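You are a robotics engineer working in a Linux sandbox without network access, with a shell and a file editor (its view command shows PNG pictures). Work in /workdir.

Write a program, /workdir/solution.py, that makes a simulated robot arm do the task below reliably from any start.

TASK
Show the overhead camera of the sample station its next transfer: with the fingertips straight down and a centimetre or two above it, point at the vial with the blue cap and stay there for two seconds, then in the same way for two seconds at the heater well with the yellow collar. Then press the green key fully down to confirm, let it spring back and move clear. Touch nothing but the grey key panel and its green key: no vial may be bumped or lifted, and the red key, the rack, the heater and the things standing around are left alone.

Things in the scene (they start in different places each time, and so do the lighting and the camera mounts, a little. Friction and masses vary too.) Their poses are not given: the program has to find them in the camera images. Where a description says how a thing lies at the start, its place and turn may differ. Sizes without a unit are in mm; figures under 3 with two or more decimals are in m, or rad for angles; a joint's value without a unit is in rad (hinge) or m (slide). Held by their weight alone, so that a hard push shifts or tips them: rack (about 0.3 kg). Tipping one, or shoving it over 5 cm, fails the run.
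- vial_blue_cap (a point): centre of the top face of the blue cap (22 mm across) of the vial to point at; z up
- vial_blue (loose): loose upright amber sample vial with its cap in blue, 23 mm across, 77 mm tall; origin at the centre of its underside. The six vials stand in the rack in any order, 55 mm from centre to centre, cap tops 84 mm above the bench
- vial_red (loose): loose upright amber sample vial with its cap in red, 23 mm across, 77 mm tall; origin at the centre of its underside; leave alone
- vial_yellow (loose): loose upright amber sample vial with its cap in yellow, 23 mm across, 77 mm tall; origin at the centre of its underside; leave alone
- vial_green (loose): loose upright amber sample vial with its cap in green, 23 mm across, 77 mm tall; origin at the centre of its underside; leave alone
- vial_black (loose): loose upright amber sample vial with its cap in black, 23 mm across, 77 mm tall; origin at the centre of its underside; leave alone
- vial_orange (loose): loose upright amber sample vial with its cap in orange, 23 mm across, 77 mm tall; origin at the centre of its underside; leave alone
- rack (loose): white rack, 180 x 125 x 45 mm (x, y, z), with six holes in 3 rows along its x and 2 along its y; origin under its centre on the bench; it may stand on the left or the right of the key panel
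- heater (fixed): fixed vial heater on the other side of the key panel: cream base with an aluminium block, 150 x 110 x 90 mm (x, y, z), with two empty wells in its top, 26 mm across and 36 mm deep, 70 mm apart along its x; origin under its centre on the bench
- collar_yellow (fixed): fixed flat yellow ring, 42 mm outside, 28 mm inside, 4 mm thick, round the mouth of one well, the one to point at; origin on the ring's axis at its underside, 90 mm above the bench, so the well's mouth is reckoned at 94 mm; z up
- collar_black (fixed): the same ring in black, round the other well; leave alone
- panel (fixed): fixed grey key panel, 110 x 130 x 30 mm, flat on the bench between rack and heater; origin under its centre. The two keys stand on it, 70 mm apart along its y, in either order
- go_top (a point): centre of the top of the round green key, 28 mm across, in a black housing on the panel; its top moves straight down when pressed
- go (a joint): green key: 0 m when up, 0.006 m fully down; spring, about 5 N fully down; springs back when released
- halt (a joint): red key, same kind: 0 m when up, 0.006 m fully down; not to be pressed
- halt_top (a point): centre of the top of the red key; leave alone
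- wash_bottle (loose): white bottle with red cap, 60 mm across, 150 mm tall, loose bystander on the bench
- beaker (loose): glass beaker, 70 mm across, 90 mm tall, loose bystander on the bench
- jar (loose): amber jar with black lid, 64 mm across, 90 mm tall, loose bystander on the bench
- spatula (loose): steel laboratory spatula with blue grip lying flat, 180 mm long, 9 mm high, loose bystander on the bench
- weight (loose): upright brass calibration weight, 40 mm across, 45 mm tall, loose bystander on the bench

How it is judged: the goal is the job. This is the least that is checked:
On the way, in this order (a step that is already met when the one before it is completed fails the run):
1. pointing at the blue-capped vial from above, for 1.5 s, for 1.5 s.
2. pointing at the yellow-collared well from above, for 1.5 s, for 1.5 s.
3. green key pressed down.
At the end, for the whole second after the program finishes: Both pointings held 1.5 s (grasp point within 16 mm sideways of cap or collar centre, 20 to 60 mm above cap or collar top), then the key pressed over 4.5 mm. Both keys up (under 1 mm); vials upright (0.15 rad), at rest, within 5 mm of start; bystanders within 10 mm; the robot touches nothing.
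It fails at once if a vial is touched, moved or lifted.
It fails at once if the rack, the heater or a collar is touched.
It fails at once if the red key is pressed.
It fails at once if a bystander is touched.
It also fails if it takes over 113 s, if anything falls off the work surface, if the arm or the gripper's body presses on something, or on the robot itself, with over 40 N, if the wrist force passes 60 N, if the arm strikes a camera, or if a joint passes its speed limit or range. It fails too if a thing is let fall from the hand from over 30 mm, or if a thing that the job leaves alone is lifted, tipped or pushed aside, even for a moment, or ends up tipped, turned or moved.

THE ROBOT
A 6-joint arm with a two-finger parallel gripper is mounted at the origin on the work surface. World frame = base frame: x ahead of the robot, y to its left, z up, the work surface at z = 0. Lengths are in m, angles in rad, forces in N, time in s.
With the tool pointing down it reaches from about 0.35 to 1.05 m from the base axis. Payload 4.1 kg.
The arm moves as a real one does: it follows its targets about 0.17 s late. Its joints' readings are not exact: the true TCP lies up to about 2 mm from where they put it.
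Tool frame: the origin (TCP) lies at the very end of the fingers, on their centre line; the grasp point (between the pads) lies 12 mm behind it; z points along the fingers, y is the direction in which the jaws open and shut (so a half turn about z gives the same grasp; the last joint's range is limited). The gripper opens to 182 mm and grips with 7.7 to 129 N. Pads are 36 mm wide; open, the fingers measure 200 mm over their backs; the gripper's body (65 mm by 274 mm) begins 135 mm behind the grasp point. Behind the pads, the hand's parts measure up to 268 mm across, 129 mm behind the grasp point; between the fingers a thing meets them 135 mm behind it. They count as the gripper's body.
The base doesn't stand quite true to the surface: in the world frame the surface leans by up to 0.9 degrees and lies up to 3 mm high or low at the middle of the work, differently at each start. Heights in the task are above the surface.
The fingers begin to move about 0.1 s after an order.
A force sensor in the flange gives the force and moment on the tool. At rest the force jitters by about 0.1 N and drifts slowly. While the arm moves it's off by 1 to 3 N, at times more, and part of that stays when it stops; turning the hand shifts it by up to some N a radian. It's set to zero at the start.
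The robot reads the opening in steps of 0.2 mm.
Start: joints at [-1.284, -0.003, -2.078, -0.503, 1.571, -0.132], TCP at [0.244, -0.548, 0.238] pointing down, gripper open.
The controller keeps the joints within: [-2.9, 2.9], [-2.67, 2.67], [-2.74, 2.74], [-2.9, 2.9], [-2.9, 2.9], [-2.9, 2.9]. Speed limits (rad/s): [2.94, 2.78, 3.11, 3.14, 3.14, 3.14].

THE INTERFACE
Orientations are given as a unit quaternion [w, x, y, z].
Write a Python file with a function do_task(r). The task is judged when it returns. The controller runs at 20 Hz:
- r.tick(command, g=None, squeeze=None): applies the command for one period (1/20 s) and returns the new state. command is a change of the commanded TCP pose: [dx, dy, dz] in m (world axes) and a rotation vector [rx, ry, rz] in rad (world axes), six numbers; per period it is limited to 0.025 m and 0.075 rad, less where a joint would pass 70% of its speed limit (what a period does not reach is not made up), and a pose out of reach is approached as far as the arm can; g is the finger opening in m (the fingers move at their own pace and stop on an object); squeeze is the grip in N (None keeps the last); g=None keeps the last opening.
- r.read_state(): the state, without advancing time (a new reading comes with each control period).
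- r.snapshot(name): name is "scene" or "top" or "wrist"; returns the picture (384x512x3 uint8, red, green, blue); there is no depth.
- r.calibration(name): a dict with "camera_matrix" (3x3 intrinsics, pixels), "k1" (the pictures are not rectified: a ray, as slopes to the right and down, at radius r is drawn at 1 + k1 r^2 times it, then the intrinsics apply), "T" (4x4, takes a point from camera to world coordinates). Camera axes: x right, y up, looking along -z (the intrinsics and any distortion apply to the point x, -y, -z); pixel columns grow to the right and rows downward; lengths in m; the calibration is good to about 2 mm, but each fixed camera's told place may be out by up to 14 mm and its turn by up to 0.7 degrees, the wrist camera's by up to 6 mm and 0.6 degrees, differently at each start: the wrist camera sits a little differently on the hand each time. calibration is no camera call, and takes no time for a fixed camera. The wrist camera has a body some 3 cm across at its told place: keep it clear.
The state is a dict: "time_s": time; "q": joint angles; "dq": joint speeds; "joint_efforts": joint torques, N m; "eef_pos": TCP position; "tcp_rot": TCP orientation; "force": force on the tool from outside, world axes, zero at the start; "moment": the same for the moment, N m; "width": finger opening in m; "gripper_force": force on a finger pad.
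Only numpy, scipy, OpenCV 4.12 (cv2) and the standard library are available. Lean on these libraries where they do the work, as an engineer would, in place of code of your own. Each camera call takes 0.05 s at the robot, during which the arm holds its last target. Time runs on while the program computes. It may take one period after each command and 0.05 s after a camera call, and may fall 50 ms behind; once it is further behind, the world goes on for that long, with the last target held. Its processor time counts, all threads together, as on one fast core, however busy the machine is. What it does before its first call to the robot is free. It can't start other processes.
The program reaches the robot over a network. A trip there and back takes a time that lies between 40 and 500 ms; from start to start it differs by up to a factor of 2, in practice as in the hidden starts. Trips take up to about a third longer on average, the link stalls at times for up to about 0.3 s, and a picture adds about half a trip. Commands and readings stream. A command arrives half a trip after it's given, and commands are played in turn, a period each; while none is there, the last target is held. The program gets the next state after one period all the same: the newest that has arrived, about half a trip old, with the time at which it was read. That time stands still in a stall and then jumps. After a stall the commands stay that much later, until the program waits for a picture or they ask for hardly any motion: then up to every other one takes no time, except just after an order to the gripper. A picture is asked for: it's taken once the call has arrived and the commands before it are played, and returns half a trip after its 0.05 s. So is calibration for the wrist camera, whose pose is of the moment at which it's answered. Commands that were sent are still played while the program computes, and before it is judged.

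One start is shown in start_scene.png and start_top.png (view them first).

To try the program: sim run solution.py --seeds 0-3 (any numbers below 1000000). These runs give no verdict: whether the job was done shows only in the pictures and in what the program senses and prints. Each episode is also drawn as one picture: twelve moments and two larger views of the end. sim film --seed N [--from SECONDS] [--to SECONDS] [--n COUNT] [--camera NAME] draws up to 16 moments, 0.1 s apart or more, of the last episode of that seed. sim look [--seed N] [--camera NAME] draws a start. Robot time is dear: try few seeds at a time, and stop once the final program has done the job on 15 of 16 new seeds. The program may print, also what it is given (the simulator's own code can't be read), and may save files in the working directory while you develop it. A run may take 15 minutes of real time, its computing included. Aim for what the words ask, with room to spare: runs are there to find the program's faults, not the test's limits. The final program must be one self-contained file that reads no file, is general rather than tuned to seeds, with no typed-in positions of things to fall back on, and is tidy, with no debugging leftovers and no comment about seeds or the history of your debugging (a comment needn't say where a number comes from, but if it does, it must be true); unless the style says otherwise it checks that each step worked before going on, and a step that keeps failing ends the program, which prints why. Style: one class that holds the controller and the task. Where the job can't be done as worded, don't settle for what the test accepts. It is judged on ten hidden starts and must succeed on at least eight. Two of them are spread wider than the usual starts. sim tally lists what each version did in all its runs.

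View /workdir/start_scene.png

View /workdir/start_top.png

```bash
cd /workdir; ls -la; sim --help; sim run --help; sim look --help; sim film --help; python -V; nproc
```

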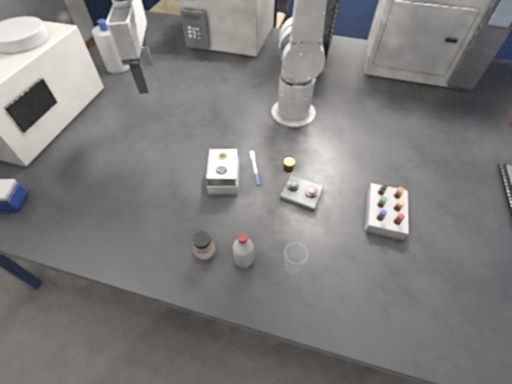

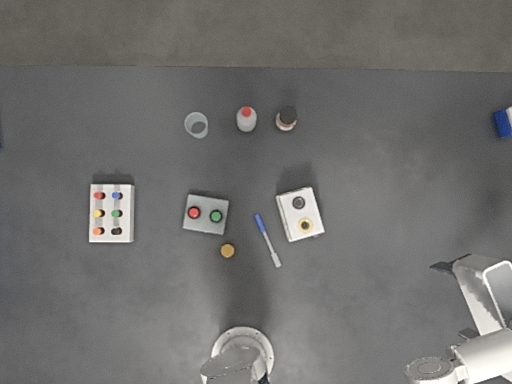

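```text
total 504
drwxr-xr-x  3 agent agent   4096 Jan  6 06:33 .
drwxr-xr-x 23 root  root    4096 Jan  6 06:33 ..
drwxr-xr-x  2 agent agent   4096 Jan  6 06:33 pics
-rw-r--r--  1 agent agent 247763 Jan  1  1970 start_scene.png
-rw-r--r--  1 agent agent 250689 Jan  1  1970 start_top.png
usage: sim [-h] {run,look,film,tally} ...

positional arguments:
  {run,look,film,tally}

options:
  -h, --help            show this help message and exit
usage: sim run [-h] [--seeds SEEDS] [--film] program

positional arguments:
  program

options:
  -h, --help     show this help message and exit
  --seeds SEEDS
  --film
usage: sim look [-h] [--seed SEED] [--camera CAMERA]

options:
  -h, --help       show this help message and exit
  --seed SEED
  --camera CAMERA
usage: sim film [-h] [--seed SEED] [--from START] [--to STOP] [--n N]
                [--camera CAMERA]

options:
  -h, --help       show this help message and exit
  --seed SEED
  --from START
  --to STOP
  --n N
  --camera CAMERA
Python 3.13.15
4
```

```bash
cd /workdir; for s in 1 2 3 4 5 6; do sim look --seed $s --camera top; done; sim look --seed 1 --camera wrist; ls pics; python -c "import cv2,scipy;print(cv2.__version__)"
```

```bash
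cd /workdir; mkdir -p dev; cat > probe.py <<'E'
import numpy as np, cv2, pickle, time
def do_task(r):
    np.set_printoptions(precision=4,suppress=True)
    s=r.read_state(); print(s)
    for n in ("top","scene","wrist"):
        print(n,r.calibration(n)); print(r.read_state()['time_s'])
        im=r.snapshot(n); print(r.read_state()['time_s'])
        cv2.imwrite(f"dev/p_{n}.png",im[...,::-1])
    for i in range(30):
        s=r.tick([0,0,0.005 if i<10 else 0,0,0,0],g=0.0); print(s['time_s'],s['eef_pos'],s['width'])
    cv2.imwrite(f"dev/p_wrist2.png",r.snapshot('wrist')[...,::-1])
E
sim run probe.py --seeds 0; ls dev pics
```

```text
picture: /workdir/pics/look_1.png
picture: /workdir/pics/look_2.png
picture: /workdir/pics/look_3.png
picture: /workdir/pics/look_4.png
picture: /workdir/pics/look_5.png
picture: /workdir/pics/look_6.png
picture: /workdir/pics/look_7.png
look_1.png
look_2.png
look_3.png
look_4.png
look_5.png
look_6.png
look_7.png
4.12.0
```

```text
seed 0: ran (5.26 s)
  peaks (forces smoothed over 0.04 s; joint_speed as a share of its limit): {'wrist_N': 1.76, 'joint_speed': 0.08}
  printed:
    {'time_s': 0.0, 'q': array([-1.2835, -0.003 , -2.0783, -0.5032,  1.5708, -0.1315]), 'dq': array([ 0.0003, -0.0003, -0.001 , -0.0004, -0.0005, -0.0002]), 'joint_efforts': array([ -0.136 , -28.2078,  28.7006,  -6.4782,   0.0006,   0.0018]), 'eef_pos': array([ 0.2439, -0.5477,  0.2378]), 'tcp_rot': array([-0.0005,  0.8387, -0.5447, -0.0005]), 'force': array([0., 0., 0.]), 'moment': array([-0.    , -0.0007,  0.0004]), 'gripper_force': 0.0, 'width': 0.182096}
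    top {'camera_matrix': array([[380.1407,   0.    , 248.0007],
           [  0.    , 380.1407, 190.8204],
           [  0.    ,   0.    ,   1.    ]]), 'k1': -0.02766266142818746, 'T': array([[-0.013 ,  0.9981, -0.0602,  0.482 ],
           [-0.9999, -0.0134, -0.006 , -0.0324],
           [-0.0068,  0.0601,  0.9982,  1.2246],
           [ 0.    ,  0.    ,  0.    ,  1.    ]])}
    0.0
    0.35
    scene {'camera_matrix': array([[307.8796,   0.    , 254.034 ],
           [  0.    , 307.8796, 191.729 ],
           [  0.    ,   0.    ,   1.    ]]), 'k1': -0.013148528866446825, 'T': array([[-0.2522, -0.7617,  0.5969,  1.159 ],
           [ 0.9675, -0.2115,  0.1388,  0.1374],
           [ 0.0205,  0.6125,  0.7902,  0.9174],
           [ 0.    ,  0.    ,  0.    ,  1.    ]])}
    0.35
    0.8833
    wrist {'camera_matrix': array([[292.2257,   0.    , 257.7625],
           [  0.    , 292.2257, 186.4436],
           [  0.    ,   0.    ,   1.    ]]), 'k1': -0.026017413171568103, 'T': array([[-0.9138,  0.398 ,  0.0808,  0.2606],
           [-0.4061, -0.8957, -0.1811, -0.6185],
           [ 0.0003, -0.1983,  0.9801,  0.4822],
           [ 0.    ,  0.    ,  0.    ,  1.    ]])}
    1.2333
    1.8083
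    1.8417 [ 0.2439 -0.5477  0.2378] 0.182096
    1.8917 [ 0.2439 -0.5477  0.2378] 0.182096
    1.9417 [ 0.2439 -0.5477  0.2378] 0.182096
    2.0 [ 0.2439 -0.5477  0.2378] 0.182096
    2.05 [ 0.2439 -0.5477  0.2378] 0.182096
    2.0833 [ 0.2439 -0.5477  0.2378] 0.182096
    2.1167 [ 0.2439 -0.5477  0.2377] 0.182096
    2.1667 [ 0.2439 -0.5477  0.2377] 0.182096
    2.2167 [ 0.2439 -0.5476  0.2377] 0.181184
    2.25 [ 0.2436 -0.5466  0.2374] 0.17677600000000002
    2.3 [ 0.2432 -0.5453  0.2386] 0.166744
    2.3833 [ 0.2433 -0.5457  0.2461] 0.146984
    2.4333 [ 0.2436 -0.5467  0.2524] 0.13467200000000001
    2.475 [ 0.2438 -0.5475  0.2579] 0.124184
    2.4917 [ 0.2439 -0.5477  0.26  ] 0.12008
    2.5417 [ 0.244  -0.5482  0.266 ] 0.107616
    2.5917 [ 0.2441 -0.5484  0.2715] 0.095152
    2.7 [ 0.2442 -0.5487  0.2821] 0.068096
    2.7333 [ 0.2443 -0.549   0.2847] 0.059736000000000004
    2.7417 [ 0.2443 -0.549   0.2852] 0.057608000000000006
    2.7917 [ 0.2443 -0.5491  0.2875] 0.045144000000000004
    2.8417 [ 0.2442 -0.5489  0.2883] 0.03268
    2.8917 [ 0.2441 -0.5485  0.2883] 0.020064000000000002
    2.9417 [ 0.244  -0.5481  0.288 ] 0.008360000000000001
    2.9917 [ 0.2439 -0.5479  0.2878] 0.002888
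    3.075 [ 0.2439 -0.5478  0.2879] 0.000456
    3.15 [ 0.244  -0.5479  0.288 ] 0.000456
    3.2 [ 0.244  -0.548   0.2881] 0.000456
    3.25 [ 0.244  -0.548   0.2882] 0.000456
    3.3083 [ 0.244  -0.5481  0.2882] 0.000456
seed 0 drawn, picture: /workdir/pics/film_1_0.png
1 run
dev:
p_scene.png
p_top.png
p_wrist.png
p_wrist2.png

pics:
film_1_0.png
look_1.png
look_2.png
look_3.png
look_4.png
look_5.png
look_6.png
look_7.png
```

```bash
cd /workdir; python -c "
import cv2,numpy as np
ims=[cv2.resize(cv2.imread(f'pics/look_{i}.png'),(512,384)) for i in range(1,8)]+[cv2.imread('dev/p_wrist2.png'),cv2.imread('dev/p_top.png')]
print(cv2.imread('pics/look_1.png').shape)
cv2.imwrite('dev/m.png',np.vstack([np.hstack(ims[i:i+3]) for i in (0,3,6)]))"
```

View /workdir/dev/m.png

View /workdir/pics/film_1_0.png

```text
(384, 512, 3)
```

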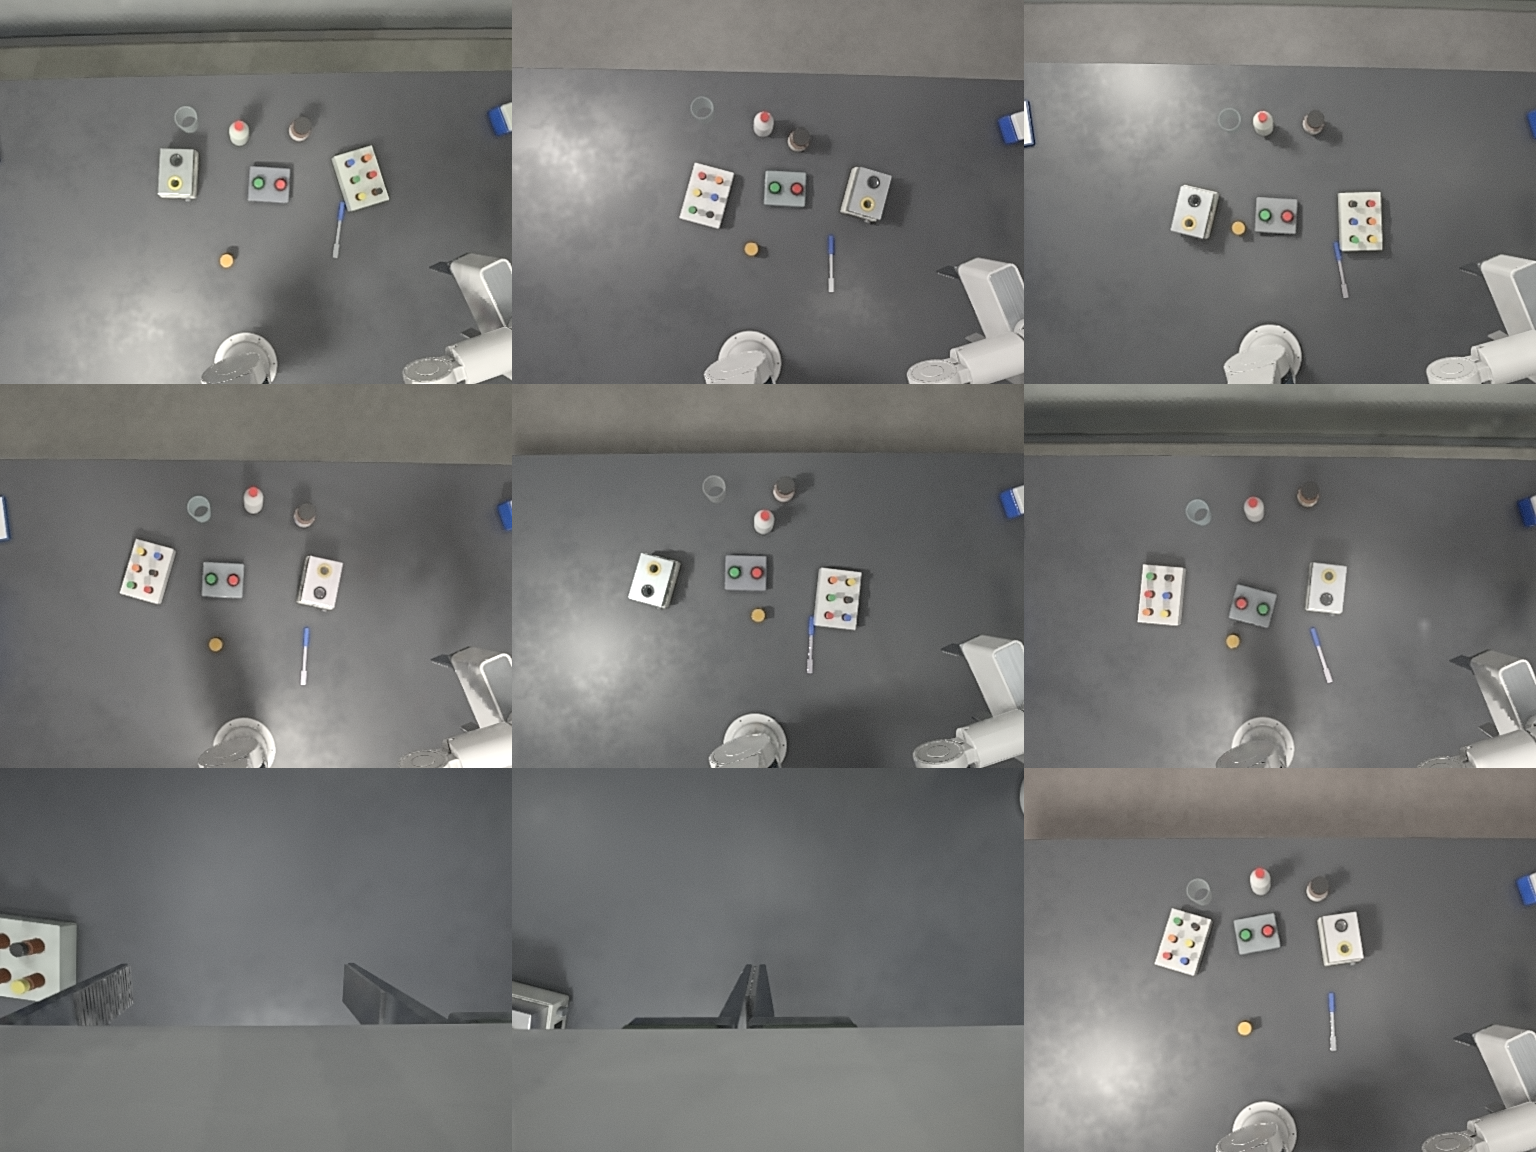

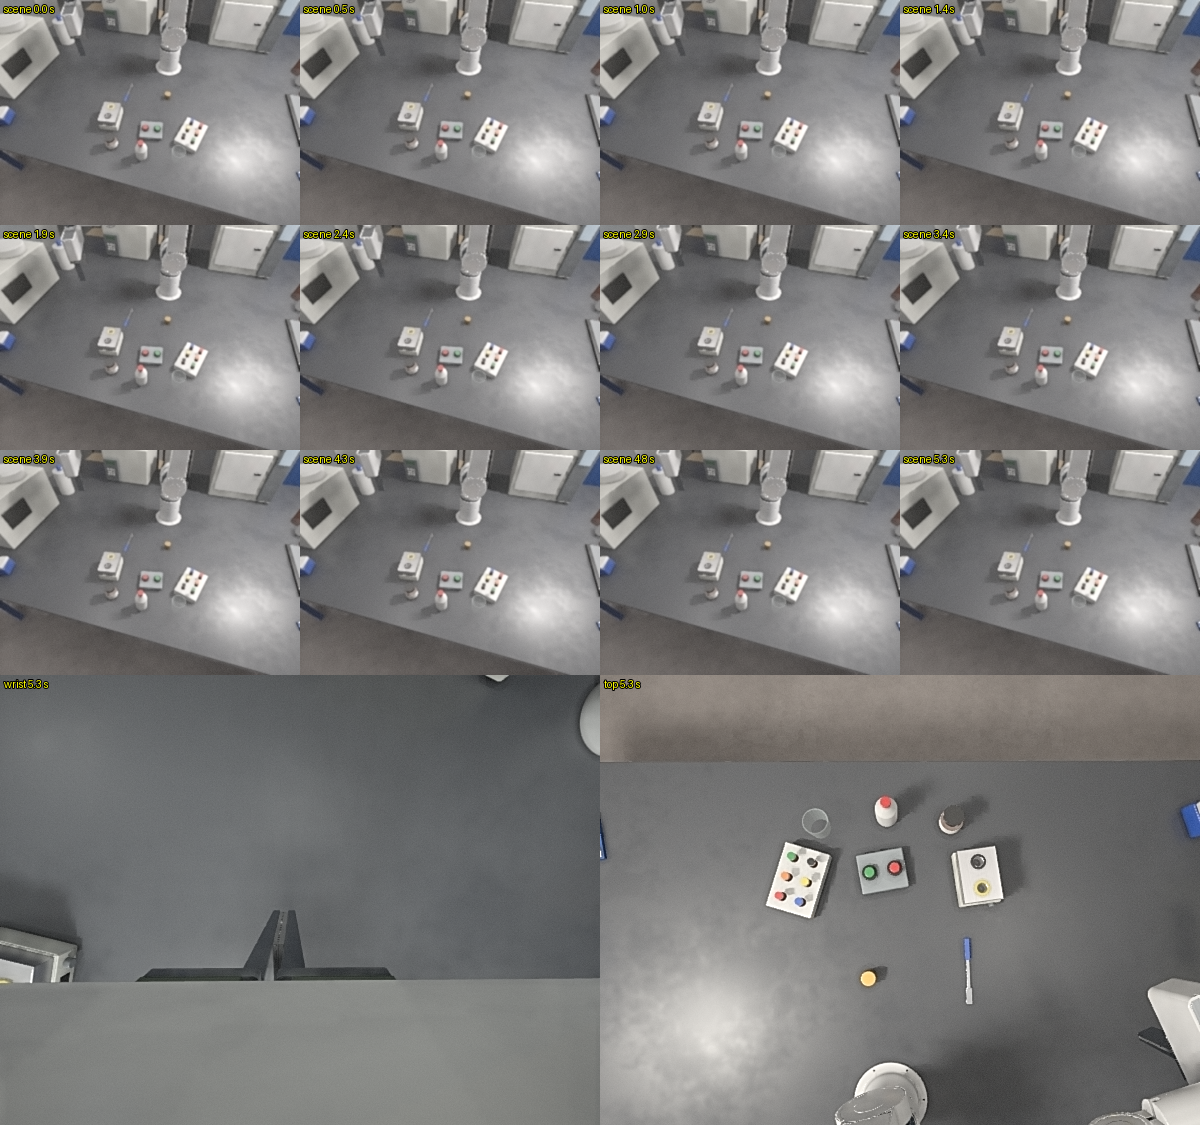

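```bash
cd /workdir; cat > probe.py <<'E'
import numpy as np, cv2, pickle
from scipy.spatial.transform import Rotation as R
def do_task(r):
    np.set_printoptions(precision=4,suppress=True)
    s=r.read_state(); P=[s['eef_pos'].copy(), R.from_quat(s['tcp_rot'],scalar_first=True)]
    out=[]
    def snap(n):
        im=r.snapshot(n); c=r.calibration(n); out.append((n,im,c,r.read_state()))
    def move(p,rot):
        d=np.array(p)-P[0]; w=(rot*P[1].inv()).as_rotvec()
        n=int(max(np.linalg.norm(d)/0.012,np.linalg.norm(w)/0.04,4)*1.5)
        u=np.linspace(0,1,n+1); u=u*u*(3-2*u)
        for k in np.diff(u): s=r.tick(np.r_[d*k,w*k],g=0)
        P[0]=np.array(p,float);P[1]=rot
        for i in range(16):
            s=r.tick(np.zeros(6))
        print(s['time_s'],s['eef_pos']-p,(R.from_quat(s['tcp_rot'],scalar_first=True)*rot.inv()).as_rotvec(),s['q'],s['force'])
    down=R.from_euler('x',np.pi)
    snap('top');snap('scene')
    for y in (-0.23,0.0,0.22):
        t=np.array([0.5,y,0.08])
        for yaw,tilt in ((0,0),(0,0.45),(0,-0.45)):
            rot=R.from_euler('x',tilt)*R.from_euler('z',yaw)*down
            move(t+rot.apply([0.04,0,-0.16]),rot); snap('wrist')
    pickle.dump(out,open('dev/probe.pkl','wb'))
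    cv2.imwrite('dev/m.png',np.vstack([np.hstack([o[1] for o in out[i:i+3]]) for i in (2,5,8)])[...,::-1])
E
sim run probe.py --seeds 0
python -c "
import cv2,numpy as np
ims=[cv2.resize(cv2.imread(f)[120:270,80:400],None,fx=2.5,fy=2.5,interpolation=cv2.INTER_CUBIC) for f in [f'pics/look_{i}.png' for i in range(1,7)]+['start_top.png','dev/p_top.png']]
cv2.imwrite('dev/z.png',np.vstack([np.hstack(ims[i:i+2]) for i in (0,2,4,6)]))"
```

View /workdir/dev/m.png

View /workdir/dev/z.png

```text
seed 0: ran (29.88 s, 0.07 s of it while the program computed)
  peaks (forces smoothed over 0.04 s; joint_speed as a share of its limit): {'wrist_N': 2.44, 'joint_speed': 0.25}
  printed:
    4.3667 [-0.0005 -0.0006  0.0005] [-0.0002 -0.0003 -0.0007] [-0.5385 -0.0362 -2.1046 -0.4979  1.5708 -0.5379] [-8.612 -3.343 -0.874]
    6.9083 [0.0011 0.001  0.001 ] [-0.0022 -0.0023  0.002 ] [-0.7914  0.1966 -1.7839 -0.0814  1.8809 -0.8457] [-8.4865 -2.535   2.0576]
    10.2167 [ 0.0004 -0.0016  0.0014] [ 0.0022 -0.0022 -0.0011] [-0.1932 -0.0378 -2.2952 -0.7802  1.1322 -0.2124] [-8.1403 -4.1131 -2.0545]
    13.0083 [-0.0004 -0.0008 -0.0003] [-0.0015 -0.      0.0001] [-0.147  -0.1472 -2.2056 -0.4878  1.5693 -0.1471] [-7.739  -3.8901 -0.0912]
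    15.4583 [0.0003 0.0013 0.0016] [-0.002  -0.0024  0.0015] [-0.4996 -0.0494 -2.107  -0.2619  1.9616 -0.5463] [-8.0873 -2.8187  2.0203]
    18.7 [ 0.0001 -0.001   0.0008] [ 0.0011 -0.0019 -0.0004] [ 0.2272 -0.0238 -2.1555 -0.4545  1.1339  0.2517] [-8.0206 -4.2016 -2.0929]
    21.2583 [-0.0002 -0.001   0.    ] [-0.0022  0.0004 -0.0013] [ 0.2511 -0.0446 -2.113  -0.4967  1.5688  0.2524] [-7.8649 -3.2948  0.1409]
    23.95 [0.0015 0.0009 0.0036] [-0.0019 -0.0079  0.002 ] [-0.1193 -0.1003 -2.2528 -0.5314  2.0164 -0.1346] [-7.6102 -2.9015  1.5238]
    27.4583 [-0.0004 -0.0017 -0.    ] [ 0.0016 -0.0001 -0.0007] [ 0.5519  0.1884 -1.8415 -0.2118  1.1928  0.6002] [-8.2417 -3.9189 -1.7848]
seed 0 drawn, picture: /workdir/pics/film_2_0.png
1 run
```

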